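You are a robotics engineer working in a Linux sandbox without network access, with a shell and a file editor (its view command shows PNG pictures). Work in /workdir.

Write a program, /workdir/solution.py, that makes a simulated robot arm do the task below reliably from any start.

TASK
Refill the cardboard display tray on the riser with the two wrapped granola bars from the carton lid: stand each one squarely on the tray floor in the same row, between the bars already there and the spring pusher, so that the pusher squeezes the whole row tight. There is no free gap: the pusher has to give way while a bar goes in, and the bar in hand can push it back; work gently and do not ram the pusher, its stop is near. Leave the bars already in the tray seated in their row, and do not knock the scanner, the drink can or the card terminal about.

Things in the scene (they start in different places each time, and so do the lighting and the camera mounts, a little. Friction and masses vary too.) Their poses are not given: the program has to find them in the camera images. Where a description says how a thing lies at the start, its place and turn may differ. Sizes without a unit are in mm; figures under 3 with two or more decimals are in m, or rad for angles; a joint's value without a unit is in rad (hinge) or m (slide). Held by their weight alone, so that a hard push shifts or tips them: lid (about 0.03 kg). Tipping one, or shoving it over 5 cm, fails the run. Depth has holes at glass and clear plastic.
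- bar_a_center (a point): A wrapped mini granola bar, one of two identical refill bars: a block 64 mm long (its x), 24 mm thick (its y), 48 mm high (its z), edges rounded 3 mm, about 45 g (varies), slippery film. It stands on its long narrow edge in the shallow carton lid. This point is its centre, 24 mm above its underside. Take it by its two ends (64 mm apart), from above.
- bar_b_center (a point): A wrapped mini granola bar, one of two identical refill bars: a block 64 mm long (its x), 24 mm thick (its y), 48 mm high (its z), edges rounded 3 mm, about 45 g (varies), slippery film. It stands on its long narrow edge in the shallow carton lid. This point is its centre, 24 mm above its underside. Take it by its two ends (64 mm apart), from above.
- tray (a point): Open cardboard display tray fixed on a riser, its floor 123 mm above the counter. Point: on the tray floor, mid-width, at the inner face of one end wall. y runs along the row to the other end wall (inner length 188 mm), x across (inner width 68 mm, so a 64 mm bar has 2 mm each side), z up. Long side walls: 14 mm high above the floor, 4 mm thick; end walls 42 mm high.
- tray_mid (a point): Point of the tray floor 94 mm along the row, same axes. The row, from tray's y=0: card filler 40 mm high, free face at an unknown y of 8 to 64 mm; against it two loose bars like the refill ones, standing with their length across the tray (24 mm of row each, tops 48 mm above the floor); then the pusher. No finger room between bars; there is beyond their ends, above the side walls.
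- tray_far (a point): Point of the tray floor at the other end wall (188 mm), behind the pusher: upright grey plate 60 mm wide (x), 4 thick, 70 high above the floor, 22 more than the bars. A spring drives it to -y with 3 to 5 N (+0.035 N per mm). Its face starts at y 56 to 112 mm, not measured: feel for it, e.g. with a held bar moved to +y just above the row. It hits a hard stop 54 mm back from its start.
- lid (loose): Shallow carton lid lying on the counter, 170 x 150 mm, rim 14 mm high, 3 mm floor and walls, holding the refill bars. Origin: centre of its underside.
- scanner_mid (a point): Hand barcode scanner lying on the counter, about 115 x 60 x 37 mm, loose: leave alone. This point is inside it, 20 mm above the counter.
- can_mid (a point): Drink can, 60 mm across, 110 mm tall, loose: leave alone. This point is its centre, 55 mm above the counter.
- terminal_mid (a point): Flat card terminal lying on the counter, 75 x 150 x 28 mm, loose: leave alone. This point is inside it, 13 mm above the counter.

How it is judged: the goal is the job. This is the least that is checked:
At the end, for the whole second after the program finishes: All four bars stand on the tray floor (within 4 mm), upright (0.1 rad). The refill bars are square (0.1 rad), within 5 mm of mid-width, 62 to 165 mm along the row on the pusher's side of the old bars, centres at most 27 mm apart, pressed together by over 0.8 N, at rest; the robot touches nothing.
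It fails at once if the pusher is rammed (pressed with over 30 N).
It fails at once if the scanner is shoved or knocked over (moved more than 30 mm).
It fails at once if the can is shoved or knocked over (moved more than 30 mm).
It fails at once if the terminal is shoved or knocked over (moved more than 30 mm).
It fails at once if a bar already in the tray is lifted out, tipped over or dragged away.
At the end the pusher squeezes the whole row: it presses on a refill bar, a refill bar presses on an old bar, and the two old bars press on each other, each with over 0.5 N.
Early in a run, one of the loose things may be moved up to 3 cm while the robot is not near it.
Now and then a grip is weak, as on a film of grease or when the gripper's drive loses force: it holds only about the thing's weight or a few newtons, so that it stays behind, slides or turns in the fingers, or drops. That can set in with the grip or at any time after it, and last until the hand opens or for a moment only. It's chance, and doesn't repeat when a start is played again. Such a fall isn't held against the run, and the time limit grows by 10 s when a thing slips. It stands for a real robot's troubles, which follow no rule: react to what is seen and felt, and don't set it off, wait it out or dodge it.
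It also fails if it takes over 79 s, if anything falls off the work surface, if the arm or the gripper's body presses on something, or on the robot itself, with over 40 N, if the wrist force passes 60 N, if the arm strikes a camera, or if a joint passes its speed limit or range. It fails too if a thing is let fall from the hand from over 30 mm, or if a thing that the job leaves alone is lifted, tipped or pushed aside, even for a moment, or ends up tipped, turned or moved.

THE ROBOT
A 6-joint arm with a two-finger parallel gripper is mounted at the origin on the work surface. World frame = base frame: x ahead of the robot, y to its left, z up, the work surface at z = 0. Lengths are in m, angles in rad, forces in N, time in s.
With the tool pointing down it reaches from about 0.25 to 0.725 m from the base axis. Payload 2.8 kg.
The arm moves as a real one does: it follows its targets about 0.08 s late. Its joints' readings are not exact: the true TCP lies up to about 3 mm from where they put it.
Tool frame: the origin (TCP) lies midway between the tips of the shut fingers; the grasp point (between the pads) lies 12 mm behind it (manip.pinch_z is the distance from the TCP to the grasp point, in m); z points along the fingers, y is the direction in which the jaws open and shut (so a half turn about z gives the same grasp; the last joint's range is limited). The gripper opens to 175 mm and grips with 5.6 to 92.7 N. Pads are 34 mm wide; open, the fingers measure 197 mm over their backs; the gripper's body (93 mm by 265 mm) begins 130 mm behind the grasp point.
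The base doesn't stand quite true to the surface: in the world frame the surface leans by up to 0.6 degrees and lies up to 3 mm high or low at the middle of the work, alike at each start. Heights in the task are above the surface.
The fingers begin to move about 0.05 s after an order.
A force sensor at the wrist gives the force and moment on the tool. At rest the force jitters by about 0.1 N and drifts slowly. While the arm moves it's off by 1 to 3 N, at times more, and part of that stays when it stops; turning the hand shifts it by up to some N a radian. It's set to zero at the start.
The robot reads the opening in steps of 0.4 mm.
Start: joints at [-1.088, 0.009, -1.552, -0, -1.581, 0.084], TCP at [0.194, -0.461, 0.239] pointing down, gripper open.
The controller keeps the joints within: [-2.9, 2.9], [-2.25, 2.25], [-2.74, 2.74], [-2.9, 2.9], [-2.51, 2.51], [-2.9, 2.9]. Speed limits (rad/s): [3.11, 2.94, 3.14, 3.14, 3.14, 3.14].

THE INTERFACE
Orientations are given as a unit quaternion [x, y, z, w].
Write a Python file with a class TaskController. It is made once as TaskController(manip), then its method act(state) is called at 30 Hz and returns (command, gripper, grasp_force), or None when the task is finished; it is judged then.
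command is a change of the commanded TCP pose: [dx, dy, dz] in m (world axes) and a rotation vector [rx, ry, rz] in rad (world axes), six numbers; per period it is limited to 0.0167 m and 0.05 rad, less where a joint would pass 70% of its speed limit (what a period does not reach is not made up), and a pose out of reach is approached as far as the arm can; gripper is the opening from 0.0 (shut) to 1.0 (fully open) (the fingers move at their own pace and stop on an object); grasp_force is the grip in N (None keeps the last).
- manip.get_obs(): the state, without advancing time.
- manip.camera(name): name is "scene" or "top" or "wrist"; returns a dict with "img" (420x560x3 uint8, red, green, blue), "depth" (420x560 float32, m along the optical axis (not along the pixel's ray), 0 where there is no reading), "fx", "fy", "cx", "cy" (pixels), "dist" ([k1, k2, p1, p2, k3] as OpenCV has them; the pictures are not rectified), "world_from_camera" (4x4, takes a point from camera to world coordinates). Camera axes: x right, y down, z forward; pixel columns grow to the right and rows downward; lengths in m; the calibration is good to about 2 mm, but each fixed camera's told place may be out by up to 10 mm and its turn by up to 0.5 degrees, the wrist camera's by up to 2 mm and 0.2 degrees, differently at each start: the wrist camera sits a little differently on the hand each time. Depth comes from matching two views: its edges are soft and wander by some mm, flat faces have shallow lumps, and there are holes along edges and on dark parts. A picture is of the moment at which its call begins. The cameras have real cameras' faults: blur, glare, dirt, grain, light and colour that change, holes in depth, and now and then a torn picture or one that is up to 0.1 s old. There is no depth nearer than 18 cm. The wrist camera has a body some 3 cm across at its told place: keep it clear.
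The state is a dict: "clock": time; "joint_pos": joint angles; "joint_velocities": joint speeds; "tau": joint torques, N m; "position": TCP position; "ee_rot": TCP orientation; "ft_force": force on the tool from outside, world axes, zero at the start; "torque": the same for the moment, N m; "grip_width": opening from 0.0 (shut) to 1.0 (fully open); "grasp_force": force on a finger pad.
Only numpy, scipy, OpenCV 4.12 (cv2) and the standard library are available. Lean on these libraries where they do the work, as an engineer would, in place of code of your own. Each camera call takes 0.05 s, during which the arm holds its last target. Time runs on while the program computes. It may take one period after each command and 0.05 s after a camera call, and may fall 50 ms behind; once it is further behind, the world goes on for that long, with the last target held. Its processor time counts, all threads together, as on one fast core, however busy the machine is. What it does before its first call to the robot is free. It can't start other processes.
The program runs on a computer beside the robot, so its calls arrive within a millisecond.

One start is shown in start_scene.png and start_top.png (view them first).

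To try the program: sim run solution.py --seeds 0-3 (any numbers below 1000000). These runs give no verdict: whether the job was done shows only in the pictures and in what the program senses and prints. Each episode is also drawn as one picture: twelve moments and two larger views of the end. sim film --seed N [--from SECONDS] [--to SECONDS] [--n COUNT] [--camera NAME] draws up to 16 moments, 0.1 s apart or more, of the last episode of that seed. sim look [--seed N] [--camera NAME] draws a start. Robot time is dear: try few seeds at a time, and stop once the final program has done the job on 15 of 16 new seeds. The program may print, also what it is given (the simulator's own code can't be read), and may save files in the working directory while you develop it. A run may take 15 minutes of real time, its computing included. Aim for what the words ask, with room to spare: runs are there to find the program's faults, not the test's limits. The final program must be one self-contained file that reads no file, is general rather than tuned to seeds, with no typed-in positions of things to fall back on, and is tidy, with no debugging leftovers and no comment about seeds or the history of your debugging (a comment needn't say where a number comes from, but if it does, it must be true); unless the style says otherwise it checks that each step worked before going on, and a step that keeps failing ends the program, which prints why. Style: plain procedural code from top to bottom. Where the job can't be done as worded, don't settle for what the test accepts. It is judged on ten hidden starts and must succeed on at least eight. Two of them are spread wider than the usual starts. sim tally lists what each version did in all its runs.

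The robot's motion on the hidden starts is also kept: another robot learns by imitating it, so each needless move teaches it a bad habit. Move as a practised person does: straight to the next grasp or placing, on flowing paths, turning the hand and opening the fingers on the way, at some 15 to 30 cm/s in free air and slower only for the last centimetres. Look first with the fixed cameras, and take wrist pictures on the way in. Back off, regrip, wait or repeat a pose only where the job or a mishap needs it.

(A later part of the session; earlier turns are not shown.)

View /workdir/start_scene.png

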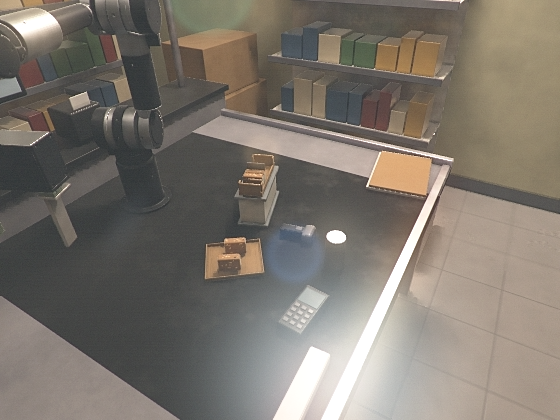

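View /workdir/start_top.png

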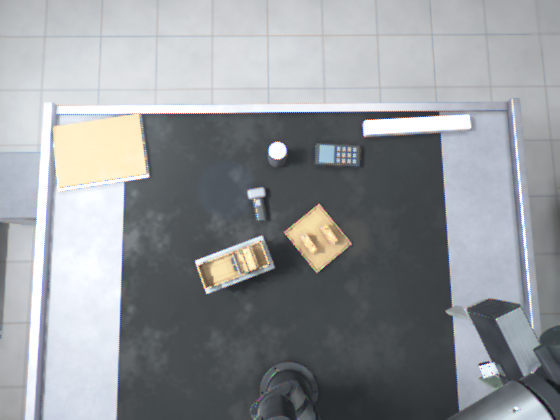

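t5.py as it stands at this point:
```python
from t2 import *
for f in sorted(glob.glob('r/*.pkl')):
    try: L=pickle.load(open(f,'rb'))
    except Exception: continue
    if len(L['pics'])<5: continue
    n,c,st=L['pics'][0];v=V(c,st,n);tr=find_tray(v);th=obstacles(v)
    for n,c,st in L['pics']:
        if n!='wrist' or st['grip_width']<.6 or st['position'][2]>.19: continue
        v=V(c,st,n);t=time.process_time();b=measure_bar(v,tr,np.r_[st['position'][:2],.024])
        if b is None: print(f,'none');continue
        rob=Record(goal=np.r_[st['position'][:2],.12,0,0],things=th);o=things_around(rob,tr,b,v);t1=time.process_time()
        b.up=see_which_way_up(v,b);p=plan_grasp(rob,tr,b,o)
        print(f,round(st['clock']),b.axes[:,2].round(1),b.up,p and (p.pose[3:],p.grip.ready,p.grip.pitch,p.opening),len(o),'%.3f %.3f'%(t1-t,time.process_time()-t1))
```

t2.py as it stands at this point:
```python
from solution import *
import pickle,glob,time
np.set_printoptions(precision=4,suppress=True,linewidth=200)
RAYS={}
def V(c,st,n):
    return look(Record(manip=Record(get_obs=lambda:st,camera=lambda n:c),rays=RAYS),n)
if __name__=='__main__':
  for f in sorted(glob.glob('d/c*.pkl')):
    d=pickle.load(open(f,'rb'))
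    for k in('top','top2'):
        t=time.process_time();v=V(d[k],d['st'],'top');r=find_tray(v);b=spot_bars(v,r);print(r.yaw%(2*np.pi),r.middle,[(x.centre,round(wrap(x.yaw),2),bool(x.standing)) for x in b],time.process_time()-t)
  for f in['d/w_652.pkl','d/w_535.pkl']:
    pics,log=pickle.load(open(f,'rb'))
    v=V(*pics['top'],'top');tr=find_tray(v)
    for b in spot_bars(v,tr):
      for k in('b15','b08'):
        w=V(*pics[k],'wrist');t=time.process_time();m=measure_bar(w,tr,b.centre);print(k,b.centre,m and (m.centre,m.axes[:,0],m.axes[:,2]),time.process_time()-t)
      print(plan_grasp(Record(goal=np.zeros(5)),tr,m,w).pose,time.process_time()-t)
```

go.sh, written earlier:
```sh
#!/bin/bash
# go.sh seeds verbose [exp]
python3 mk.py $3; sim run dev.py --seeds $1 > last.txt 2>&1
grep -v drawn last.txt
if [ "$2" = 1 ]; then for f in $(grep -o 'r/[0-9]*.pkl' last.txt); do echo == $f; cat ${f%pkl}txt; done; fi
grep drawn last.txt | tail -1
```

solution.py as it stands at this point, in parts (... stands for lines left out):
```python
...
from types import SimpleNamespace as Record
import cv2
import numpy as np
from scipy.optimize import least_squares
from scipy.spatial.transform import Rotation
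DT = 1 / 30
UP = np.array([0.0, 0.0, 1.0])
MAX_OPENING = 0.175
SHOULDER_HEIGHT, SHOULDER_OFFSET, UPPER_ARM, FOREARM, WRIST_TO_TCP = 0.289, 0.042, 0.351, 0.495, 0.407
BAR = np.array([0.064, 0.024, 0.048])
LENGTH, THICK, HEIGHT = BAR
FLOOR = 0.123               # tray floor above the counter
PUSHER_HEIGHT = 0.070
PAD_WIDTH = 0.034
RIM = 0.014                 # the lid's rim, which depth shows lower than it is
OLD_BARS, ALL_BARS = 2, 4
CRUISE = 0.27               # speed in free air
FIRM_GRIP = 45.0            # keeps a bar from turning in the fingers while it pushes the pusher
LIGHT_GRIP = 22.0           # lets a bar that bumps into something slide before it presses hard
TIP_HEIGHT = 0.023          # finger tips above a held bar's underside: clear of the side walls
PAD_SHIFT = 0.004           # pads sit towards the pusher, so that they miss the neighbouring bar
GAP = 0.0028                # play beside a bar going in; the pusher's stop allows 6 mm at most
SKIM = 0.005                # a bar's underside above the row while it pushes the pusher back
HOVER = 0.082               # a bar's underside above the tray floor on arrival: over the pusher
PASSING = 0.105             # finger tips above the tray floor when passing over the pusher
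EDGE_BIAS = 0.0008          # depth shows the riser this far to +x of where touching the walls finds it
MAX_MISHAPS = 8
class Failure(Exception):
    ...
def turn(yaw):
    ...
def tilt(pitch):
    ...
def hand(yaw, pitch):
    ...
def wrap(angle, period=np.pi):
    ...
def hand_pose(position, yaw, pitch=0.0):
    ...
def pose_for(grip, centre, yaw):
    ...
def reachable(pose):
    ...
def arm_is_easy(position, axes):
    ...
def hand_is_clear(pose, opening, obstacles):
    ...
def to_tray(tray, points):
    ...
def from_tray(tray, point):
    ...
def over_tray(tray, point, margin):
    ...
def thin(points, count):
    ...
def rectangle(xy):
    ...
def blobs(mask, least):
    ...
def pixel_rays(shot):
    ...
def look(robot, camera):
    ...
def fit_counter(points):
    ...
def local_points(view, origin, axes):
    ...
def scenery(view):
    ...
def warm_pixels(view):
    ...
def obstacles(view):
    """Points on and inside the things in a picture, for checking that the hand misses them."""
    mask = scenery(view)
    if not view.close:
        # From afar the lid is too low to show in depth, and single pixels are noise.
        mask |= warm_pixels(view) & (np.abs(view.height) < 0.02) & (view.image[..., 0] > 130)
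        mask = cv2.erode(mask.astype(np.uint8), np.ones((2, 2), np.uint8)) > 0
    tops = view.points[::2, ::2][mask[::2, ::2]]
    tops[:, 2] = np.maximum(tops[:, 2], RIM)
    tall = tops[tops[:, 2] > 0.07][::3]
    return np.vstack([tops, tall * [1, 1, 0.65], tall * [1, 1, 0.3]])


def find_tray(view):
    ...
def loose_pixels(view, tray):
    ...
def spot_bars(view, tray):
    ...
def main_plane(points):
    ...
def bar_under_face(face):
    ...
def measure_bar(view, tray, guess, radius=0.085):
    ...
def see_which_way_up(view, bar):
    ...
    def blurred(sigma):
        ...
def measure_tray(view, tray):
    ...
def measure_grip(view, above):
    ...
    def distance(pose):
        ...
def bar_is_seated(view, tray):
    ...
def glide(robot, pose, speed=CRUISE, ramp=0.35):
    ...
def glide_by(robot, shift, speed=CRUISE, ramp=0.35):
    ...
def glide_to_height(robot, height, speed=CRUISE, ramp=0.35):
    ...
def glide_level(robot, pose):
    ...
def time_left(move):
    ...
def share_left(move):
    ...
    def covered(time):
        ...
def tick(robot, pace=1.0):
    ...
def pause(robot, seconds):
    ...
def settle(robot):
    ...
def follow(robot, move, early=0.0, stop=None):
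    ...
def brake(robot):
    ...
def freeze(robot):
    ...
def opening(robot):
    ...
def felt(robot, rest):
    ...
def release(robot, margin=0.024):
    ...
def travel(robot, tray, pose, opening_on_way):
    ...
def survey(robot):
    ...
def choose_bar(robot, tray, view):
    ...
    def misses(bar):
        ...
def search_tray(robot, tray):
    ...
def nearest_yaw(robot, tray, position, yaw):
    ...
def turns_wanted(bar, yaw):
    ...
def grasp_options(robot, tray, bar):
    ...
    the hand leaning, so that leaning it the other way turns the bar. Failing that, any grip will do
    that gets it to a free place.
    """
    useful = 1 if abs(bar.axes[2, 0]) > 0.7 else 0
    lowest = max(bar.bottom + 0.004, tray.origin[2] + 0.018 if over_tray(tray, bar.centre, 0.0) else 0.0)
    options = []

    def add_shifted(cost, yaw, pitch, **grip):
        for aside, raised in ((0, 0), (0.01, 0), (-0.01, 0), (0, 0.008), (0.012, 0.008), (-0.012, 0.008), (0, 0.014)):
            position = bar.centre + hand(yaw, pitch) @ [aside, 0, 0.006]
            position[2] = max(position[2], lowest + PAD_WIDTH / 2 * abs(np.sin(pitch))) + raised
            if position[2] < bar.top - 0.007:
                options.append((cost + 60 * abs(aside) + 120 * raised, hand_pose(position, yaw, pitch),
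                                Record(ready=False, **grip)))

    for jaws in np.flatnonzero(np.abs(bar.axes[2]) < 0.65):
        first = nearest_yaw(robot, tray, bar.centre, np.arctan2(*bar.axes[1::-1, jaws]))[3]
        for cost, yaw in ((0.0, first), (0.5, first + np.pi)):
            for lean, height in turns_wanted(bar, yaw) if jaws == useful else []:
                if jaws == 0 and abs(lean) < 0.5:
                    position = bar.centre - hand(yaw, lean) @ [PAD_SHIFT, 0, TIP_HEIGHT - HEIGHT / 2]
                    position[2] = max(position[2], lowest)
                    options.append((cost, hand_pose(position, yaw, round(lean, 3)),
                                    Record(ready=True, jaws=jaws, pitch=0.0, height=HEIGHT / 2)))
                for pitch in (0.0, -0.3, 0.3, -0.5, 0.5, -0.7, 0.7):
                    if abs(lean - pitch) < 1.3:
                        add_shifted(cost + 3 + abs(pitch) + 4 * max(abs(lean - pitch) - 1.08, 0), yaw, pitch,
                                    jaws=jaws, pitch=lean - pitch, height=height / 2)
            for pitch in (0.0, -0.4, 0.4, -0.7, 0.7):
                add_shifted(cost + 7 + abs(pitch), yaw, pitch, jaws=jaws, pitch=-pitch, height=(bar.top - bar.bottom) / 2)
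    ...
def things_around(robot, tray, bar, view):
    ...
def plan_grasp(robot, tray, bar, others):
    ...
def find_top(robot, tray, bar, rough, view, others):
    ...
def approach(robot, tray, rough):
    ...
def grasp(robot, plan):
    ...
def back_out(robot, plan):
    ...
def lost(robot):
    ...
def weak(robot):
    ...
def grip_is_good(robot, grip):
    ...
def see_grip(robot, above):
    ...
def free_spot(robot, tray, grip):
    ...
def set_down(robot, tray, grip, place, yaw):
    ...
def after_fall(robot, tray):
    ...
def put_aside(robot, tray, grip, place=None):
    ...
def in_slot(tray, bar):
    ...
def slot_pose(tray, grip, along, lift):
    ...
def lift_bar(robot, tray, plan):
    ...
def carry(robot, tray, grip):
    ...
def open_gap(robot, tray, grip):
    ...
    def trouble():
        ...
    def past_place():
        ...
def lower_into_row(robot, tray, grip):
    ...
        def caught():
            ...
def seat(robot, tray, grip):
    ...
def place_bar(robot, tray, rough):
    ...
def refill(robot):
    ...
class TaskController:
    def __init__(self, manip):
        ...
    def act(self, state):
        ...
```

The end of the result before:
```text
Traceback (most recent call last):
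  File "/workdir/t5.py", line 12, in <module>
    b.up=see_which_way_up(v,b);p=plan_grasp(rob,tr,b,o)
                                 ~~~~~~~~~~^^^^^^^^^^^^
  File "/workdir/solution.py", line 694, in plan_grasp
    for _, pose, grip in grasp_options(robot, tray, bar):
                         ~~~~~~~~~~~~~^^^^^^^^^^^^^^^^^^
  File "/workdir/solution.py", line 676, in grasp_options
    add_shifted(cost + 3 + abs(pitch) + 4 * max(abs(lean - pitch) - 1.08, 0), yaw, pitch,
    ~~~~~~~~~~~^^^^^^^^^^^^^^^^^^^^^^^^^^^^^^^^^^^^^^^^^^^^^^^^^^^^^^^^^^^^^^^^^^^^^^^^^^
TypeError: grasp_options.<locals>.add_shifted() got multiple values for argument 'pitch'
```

```bash
cd /workdir; python3 - <<'E'
s=open('solution.py').read()
def rep(a,b):
    global s
    assert s.count(a)==1,(s.count(a),a)
    s=s.replace(a,b)
rep("def add_shifted(cost, yaw, pitch, **grip):","def add_shifted(cost, yaw, pitch, jaws, still_to_turn, height):")
rep("Record(ready=False, **grip)","Record(ready=False, jaws=jaws, pitch=still_to_turn, height=height / 2)")
rep("jaws=jaws, pitch=lean - pitch, height=height / 2)","jaws, lean - pitch, height)")
rep("jaws=jaws, pitch=-pitch, height=(bar.top - bar.bottom) / 2)","jaws, -pitch, bar.top - bar.bottom)")
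open('solution.py','w').write(s)
E
python3 t5.py | cut -c1-170
```

```text
r/21812784.pkl 2 [0. 0. 1.] None (array([0.2594, 0.    ]), True, 0.0, np.float64(0.09)) 4025 0.017 0.010
r/21812784.pkl 11 [0. 0. 1.] None (array([0.2391, 0.    ]), True, 0.0, np.float64(0.09)) 3991 0.015 0.009
r/21823789.pkl 2 [0. 0. 1.] [0. 0. 1.] (array([ 0.1199, -0.    ]), True, 0.0, np.float64(0.09)) 2865 0.015 0.008
r/21823789.pkl 22 [0. 0. 1.] [0. 0. 1.] (array([ 0.4714, -0.    ]), True, 0.0, np.float64(0.09)) 4231 0.013 0.008
r/21910262.pkl 2 [0. 0. 1.] [0. 0. 1.] (array([-0.3623, -0.    ]), True, 0.0, np.float64(0.09)) 4184 0.014 0.009
r/21910262.pkl 17 [0. 0. 1.] [0. 0. 1.] (array([-0.3286, -0.    ]), True, 0.0, np.float64(0.09)) 3815 0.013 0.009
r/21911289.pkl 2 [0. 0. 1.] [0. 0. 1.] (array([ 0.1199, -0.    ]), True, 0.0, np.float64(0.09)) 2865 0.013 0.009
r/21911289.pkl 17 [0. 0. 1.] [0. 0. 1.] (array([ 0.4767, -0.    ]), True, 0.0, np.float64(0.09)) 4244 0.014 0.009
r/21911298.pkl 2 [0. 0. 1.] [0. 0. 1.] (array([ 0.1816, -0.    ]), True, 0.0, np.float64(0.078)) 3585 0.013 0.009
r/21911298.pkl 16 [0. 0. 1.] [0. 0. 1.] (array([ 3.3517, -0.    ]), True, 0.0, np.float64(0.078)) 4314 0.012 0.010
r/21917027.pkl 2 [0. 0. 1.] [0. 0. 1.] (array([ 0.5099, -0.    ]), True, 0.0, np.float64(0.09)) 3861 0.013 0.009
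r/21917027.pkl 5 [0. 0. 1.] [0. 0. 1.] (array([ 0.519, -0.   ]), True, 0.0, np.float64(0.09)) 4975 0.013 0.009
r/21917027.pkl 20 [0. 0. 1.] [0. 0. 1.] (array([ 0.9376, -0.    ]), True, 0.0, np.float64(0.09)) 4091 0.014 0.009
r/22073205.pkl 2 [0. 0. 1.] [0. 0. 1.] (array([ 0.107, -0.   ]), True, 0.0, np.float64(0.09)) 3357 0.015 0.009
r/22073205.pkl 7 [0. 0. 1.] [-0. -0. -1.] (array([-0.5957, -0.5   ]), False, np.float64(-1.0707963267948966), np.float64(0.09)) 2785 0.018 0.009
r/22073205.pkl 13 [0. 0. 1.] [-0. -0. -1.] (array([-0.5856, -0.5   ]), False, np.float64(-1.0707963267948966), np.float64(0.09)) 3014 0.017 0.009
r/22073205.pkl 22 [0. 0. 1.] [0. 0. 1.] (array([ 0.0816, -0.    ]), True, 0.0, np.float64(0.09)) 3421 0.013 0.008
r/221275728.pkl 3 [0. 0. 1.] [0. 0. 1.] (array([ 0.0308, -0.    ]), True, 0.0, np.float64(0.09)) 5594 0.013 0.009
r/221275728.pkl 9 [0. 0. 1.] [0. 0. 1.] (array([ 0.1923, -0.    ]), True, 0.0, np.float64(0.09)) 5795 0.013 0.009
r/221275728.pkl 31 [-0.3  1.   0. ] None (array([0.2933, 0.5   ]), False, np.float64(1.0707963267948966), np.float64(0.09)) 13088 0.015 0.008
r/221275728.pkl 43 [0. 0. 1.] [0. 0. 1.] (array([-0.2607, -0.    ]), True, 0.0, np.float64(0.09)) 685 0.013 0.008
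r/221275728.pkl 46 [0. 0. 1.] None (array([-0.2523,  0.    ]), True, 0.0, np.float64(0.09)) 711 0.012 0.008
r/221277440.pkl 2 [0. 0. 1.] [0. 0. 1.] (array([ 0.6452, -0.    ]), True, 0.0, np.float64(0.09)) 4710 0.014 0.009
r/221277440.pkl 9 [0. 0. 1.] [0. 0. 1.] (array([ 3.6698, -0.    ]), True, 0.0, np.float64(0.078)) 5066 0.017 0.009
r/221277440.pkl 23 [-0.5  0.8  0. ] None (array([-1.0038,  0.    ]), False, -0.0, np.float64(0.074)) 4090 0.013 0.016
r/221277440.pkl 28 [-0.5  0.8  0. ] None (array([-1.0079,  0.    ]), False, -0.0, np.float64(0.074)) 4360 0.013 0.017
r/221277440.pkl 39 [-0.7 -0.7 -0. ] None (array([-0.7145,  0.5   ]), False, np.float64(1.029692011698209), np.float64(0.09)) 1526 0.012 0.008
r/221277440.pkl 52 [0. 0. 1.] [-0. -0. -1.] (array([-0.7581,  0.5   ]), False, np.float64(1.0707963267948966), np.float64(0.09)) 2874 0.013 0.010
r/221278144.pkl 2 [0. 0. 1.] [0. 0. 1.] (array([ 0.1186, -0.    ]), True, 0.0, np.float64(0.09)) 2422 0.012 0.008
r/221278144.pkl 8 [0. 0. 1.] [0. 0. 1.] (array([-0.054, -0.   ]), True, 0.0, np.float64(0.09)) 2613 0.012 0.008
r/221278144.pkl 16 [-0.2  1.   0. ] None (array([ 0.1739, -0.5   ]), False, np.float64(-1.0707963267948966), np.float64(0.09)) 3915 0.011 0.006
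r/221278144.pkl 30 [0. 0. 1.] [-0. -0. -1.] (array([-0.698, -0.5  ]), False, np.float64(-1.0707963267948966), np.float64(0.09)) 4047 0.012 0.009
```

```bash
cd /workdir; cat > t6.py <<'E'
from t2 import *
for f,T in[('r/21911298.pkl',2),('r/21911298.pkl',16),('r/221277440.pkl',9),('r/221277440.pkl',39),('r/221277440.pkl',52)]:
    L=pickle.load(open(f,'rb'))
    n,c,st=L['pics'][0];v=V(c,st,n);tr=find_tray(v);th=obstacles(v)
    for n,c,st in L['pics']:
        if n!='wrist' or round(st['clock'])!=T or st['grip_width']<.6: continue
        v=V(c,st,n);b=measure_bar(v,tr,np.r_[st['position'][:2],.024])
        rob=Record(goal=np.r_[st['position'][:2],.12,0,0],things=th);o=things_around(rob,tr,b,v)
        pose=grasp_options(rob,tr,b)[0][1];print(f,T,pose,reachable(pose))
        for dz in(0,.05,.07,.095):
            p=pose+[0,0,dz,0,0]
            bad=[q for q in o[np.linalg.norm(o[:,:2]-p[:2],axis=1)<.3] if not hand_is_clear(p,.09,np.tile(q,(4,1)))]
            if bad: print(dz,len(bad),((np.array(bad)-p[:3])@hand(*p[3:]))[:4].round(3).tolist(),np.array(bad)[:4,2])
E
python3 t6.py
```

```text
r/21911298.pkl 2 [ 0.4779 -0.2203  0.0236  0.1816  0.    ] True
0 4 [[0.018, -0.054, -0.103], [0.006, -0.052, -0.122], [0.006, -0.052, -0.071], [0.006, -0.052, -0.02]] [0.1267 0.1456 0.0946 0.0437]
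0.05 3 [[0.018, -0.054, -0.053], [0.006, -0.052, -0.072], [0.006, -0.052, -0.021]] [0.1267 0.1456 0.0946]
0.07 3 [[0.018, -0.054, -0.033], [0.006, -0.052, -0.052], [0.006, -0.052, -0.001]] [0.1267 0.1456 0.0946]
0.095 2 [[0.018, -0.054, -0.008], [0.006, -0.052, -0.027]] [0.1267 0.1456]
r/21911298.pkl 16 [ 0.4603 -0.1526  0.0232  0.2102  0.    ] True
0 8 [[0.005, -0.054, -0.123], [-0.002, -0.057, -0.106], [-0.016, -0.053, -0.122], [-0.035, -0.058, -0.137]] [0.1467 0.1293 0.1451 0.1604]
0.05 5 [[0.005, -0.054, -0.073], [-0.002, -0.057, -0.056], [-0.016, -0.053, -0.072], [-0.002, -0.057, -0.011]] [0.1467 0.1293 0.1451 0.084 ]
0.07 4 [[0.005, -0.054, -0.053], [-0.002, -0.057, -0.036], [-0.016, -0.053, -0.052], [-0.016, -0.053, -0.001]] [0.1467 0.1293 0.1451 0.0943]
0.095 3 [[0.005, -0.054, -0.028], [-0.002, -0.057, -0.011], [-0.016, -0.053, -0.027]] [0.1467 0.1293 0.1451]
r/221277440.pkl 9 [ 0.5332 -0.1599  0.0251  0.5282  0.    ] True
0 34 [[-0.014, 0.042, -0.001], [-0.014, 0.044, 0.001], [-0.014, 0.046, 0.001], [-0.014, 0.048, -0.0]] [0.0257 0.0243 0.0245 0.0255]
0.05 5 [[0.005, -0.057, -0.076], [-0.009, -0.056, -0.073], [-0.018, -0.058, -0.066], [-0.009, -0.056, -0.021]] [0.1513 0.1484 0.1409 0.0965]
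0.07 4 [[0.005, -0.057, -0.056], [-0.009, -0.056, -0.053], [-0.018, -0.058, -0.046], [-0.009, -0.056, -0.001]] [0.1513 0.1484 0.1409 0.0965]
0.095 3 [[0.005, -0.057, -0.031], [-0.009, -0.056, -0.028], [-0.018, -0.058, -0.021]] [0.1513 0.1484 0.1409]
r/221277440.pkl 39 [ 0.4284 -0.1422  0.0153 -0.7145  0.5   ] True
0 3 [[0.001, -0.058, -0.087], [0.02, -0.062, -0.132], [0.023, -0.063, -0.14]] [0.0926 0.141  0.1496]
r/221277440.pkl 52 [ 0.3708 -0.1122  0.0217 -0.7581  0.    ] True
0 1 [[0.045, 0.07, -0.132]] [0.1534]
```

```bash
cd /workdir; python3 - <<'E'
s=open('solution.py').read()
def rep(a,b):
    global s
    assert s.count(a)==1,(s.count(a),a)
    s=s.replace(a,b)
rep('''    if not view.close:
''','''    if view.close:
        # Soft edges trail stray points through the air: keep those whose neighbours lie close by.
        height, window = np.nan_to_num(view.height, nan=-1.0), np.ones((3, 3), np.uint8)
        mask &= cv2.morphologyEx(height, cv2.MORPH_GRADIENT, window) < 0.009
    else:
''')
open('solution.py','w').write(s)
E
python3 t5.py | cut -c1-170 | grep -v "True, 0.0, np.float64(0.09)"; python3 t6.py | cut -c1-150
(cat e_drop.py; echo "FAULTS=[('carry',.8,.3,'slack'),('carry',1.1,.3,'slack')]") > e1.py; ./go.sh 7-10 0 e1.py
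```

```text
r/22073205.pkl 7 [0. 0. 1.] [-0. -0. -1.] (array([-0.5957, -0.5   ]), False, np.float64(-1.0707963267948966), np.float64(0.09)) 2215 0.016 0.008
r/22073205.pkl 13 [0. 0. 1.] [-0. -0. -1.] (array([-0.5856, -0.5   ]), False, np.float64(-1.0707963267948966), np.float64(0.09)) 2406 0.018 0.009
r/221275728.pkl 31 [-0.3  1.   0. ] None (array([0.2933, 0.5   ]), False, np.float64(1.0707963267948966), np.float64(0.09)) 11333 0.013 0.008
r/221277440.pkl 23 [-0.5  0.8  0. ] None (array([-1.0038,  0.    ]), False, -0.0, np.float64(0.074)) 3717 0.013 0.016
r/221277440.pkl 28 [-0.5  0.8  0. ] None (array([-1.0079,  0.    ]), False, -0.0, np.float64(0.074)) 3963 0.014 0.016
r/221277440.pkl 39 [-0.7 -0.7 -0. ] None (array([-0.7145,  0.5   ]), False, np.float64(1.029692011698209), np.float64(0.09)) 1317 0.013 0.007
r/221277440.pkl 52 [0. 0. 1.] [-0. -0. -1.] (array([-0.7581, -0.5   ]), False, np.float64(-1.0707963267948966), np.float64(0.09)) 2518 0.013 0.009
r/221278144.pkl 16 [-0.2  1.   0. ] None (array([ 0.1739, -0.5   ]), False, np.float64(-1.0707963267948966), np.float64(0.09)) 3398 0.014 0.007
r/221278144.pkl 30 [0. 0. 1.] [-0. -0. -1.] (array([-0.698, -0.5  ]), False, np.float64(-1.0707963267948966), np.float64(0.09)) 3548 0.012 0.009
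r/21911298.pkl 2 [ 0.4779 -0.2203  0.0236  0.1816  0.    ] True
r/21911298.pkl 16 [ 0.4603 -0.1526  0.0232  0.2102  0.    ] True
r/221277440.pkl 9 [ 0.5332 -0.1599  0.0251  0.5282  0.    ] True
0 26 [[-0.014, 0.042, -0.001], [-0.014, 0.044, 0.001], [-0.014, 0.046, 0.001], [-0.014, 0.048, -0.0]] [0.0257 0.0243 0.0245 0.0255]
r/221277440.pkl 39 [ 0.4284 -0.1422  0.0153 -0.7145  0.5   ] True
r/221277440.pkl 52 [ 0.3708 -0.1122  0.0217 -0.7581  0.    ] True
seed 7: ran (31.25 s)
  peaks (forces smoothed over 0.04 s; joint_speed as a share of its limit): {'wrist_N': 14.22, 'joint_speed': 0.39}
  printed:
    r/6173771.pkl
    FAULT ('carry', 1.1, 0.3, 'slack')
    6.8 s: the grip gave way on the way to the tray
    13.8 s: the grip gave way on lifting
    Both bars are seated in the row.
seed 8: ran (46.95 s)
  peaks (forces smoothed over 0.04 s; joint_speed as a share of its limit): {'wrist_N': 8.58, 'joint_speed': 0.43}
  printed:
    r/14923082.pkl
    FAULT ('carry', 1.1, 0.3, 'slack')
    6.3 s: the grip gave way on the way to the tray
    16.5 s: the bar has to be set down for a better grip
    26.0 s: the bar has to be set down for a better grip
    Both bars are seated in the row.
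seed 9: ran (67.43 s)
  peaks (forces smoothed over 0.04 s; joint_speed as a share of its limit): {'wrist_N': 7.24, 'joint_speed': 0.49}
  printed:
    r/241905.pkl
    FAULT ('carry', 0.8, 0.3, 'slack')
    7.5 s: the grip gave way on the way to the tray
    18.1 s: the bar is not seen seated
    35.4 s: the bar has to be set down for a better grip
    45.5 s: the bar has to be set down for a better grip
    56.0 s: the bar has to be set down for a better grip
    Both bars are seated in the row.
seed 10: ran (38.57 s)
  peaks (forces smoothed over 0.04 s; joint_speed as a share of its limit): {'wrist_N': 31.18, 'joint_speed': 0.4}
  printed:
    r/3869873.pkl
    FAULT ('carry', 1.1, 0.3, 'slack')
    7.0 s: the grip gave way on the way to the tray
    19.6 s: the fingers did not get a firm hold
    23.6 s: the fingers did not get a firm hold
    29.7 s: the grip gave way on lifting
    Both bars are seated in the row.
4 run
seed 10 drawn, picture: /workdir/pics/film_29_10.png
```

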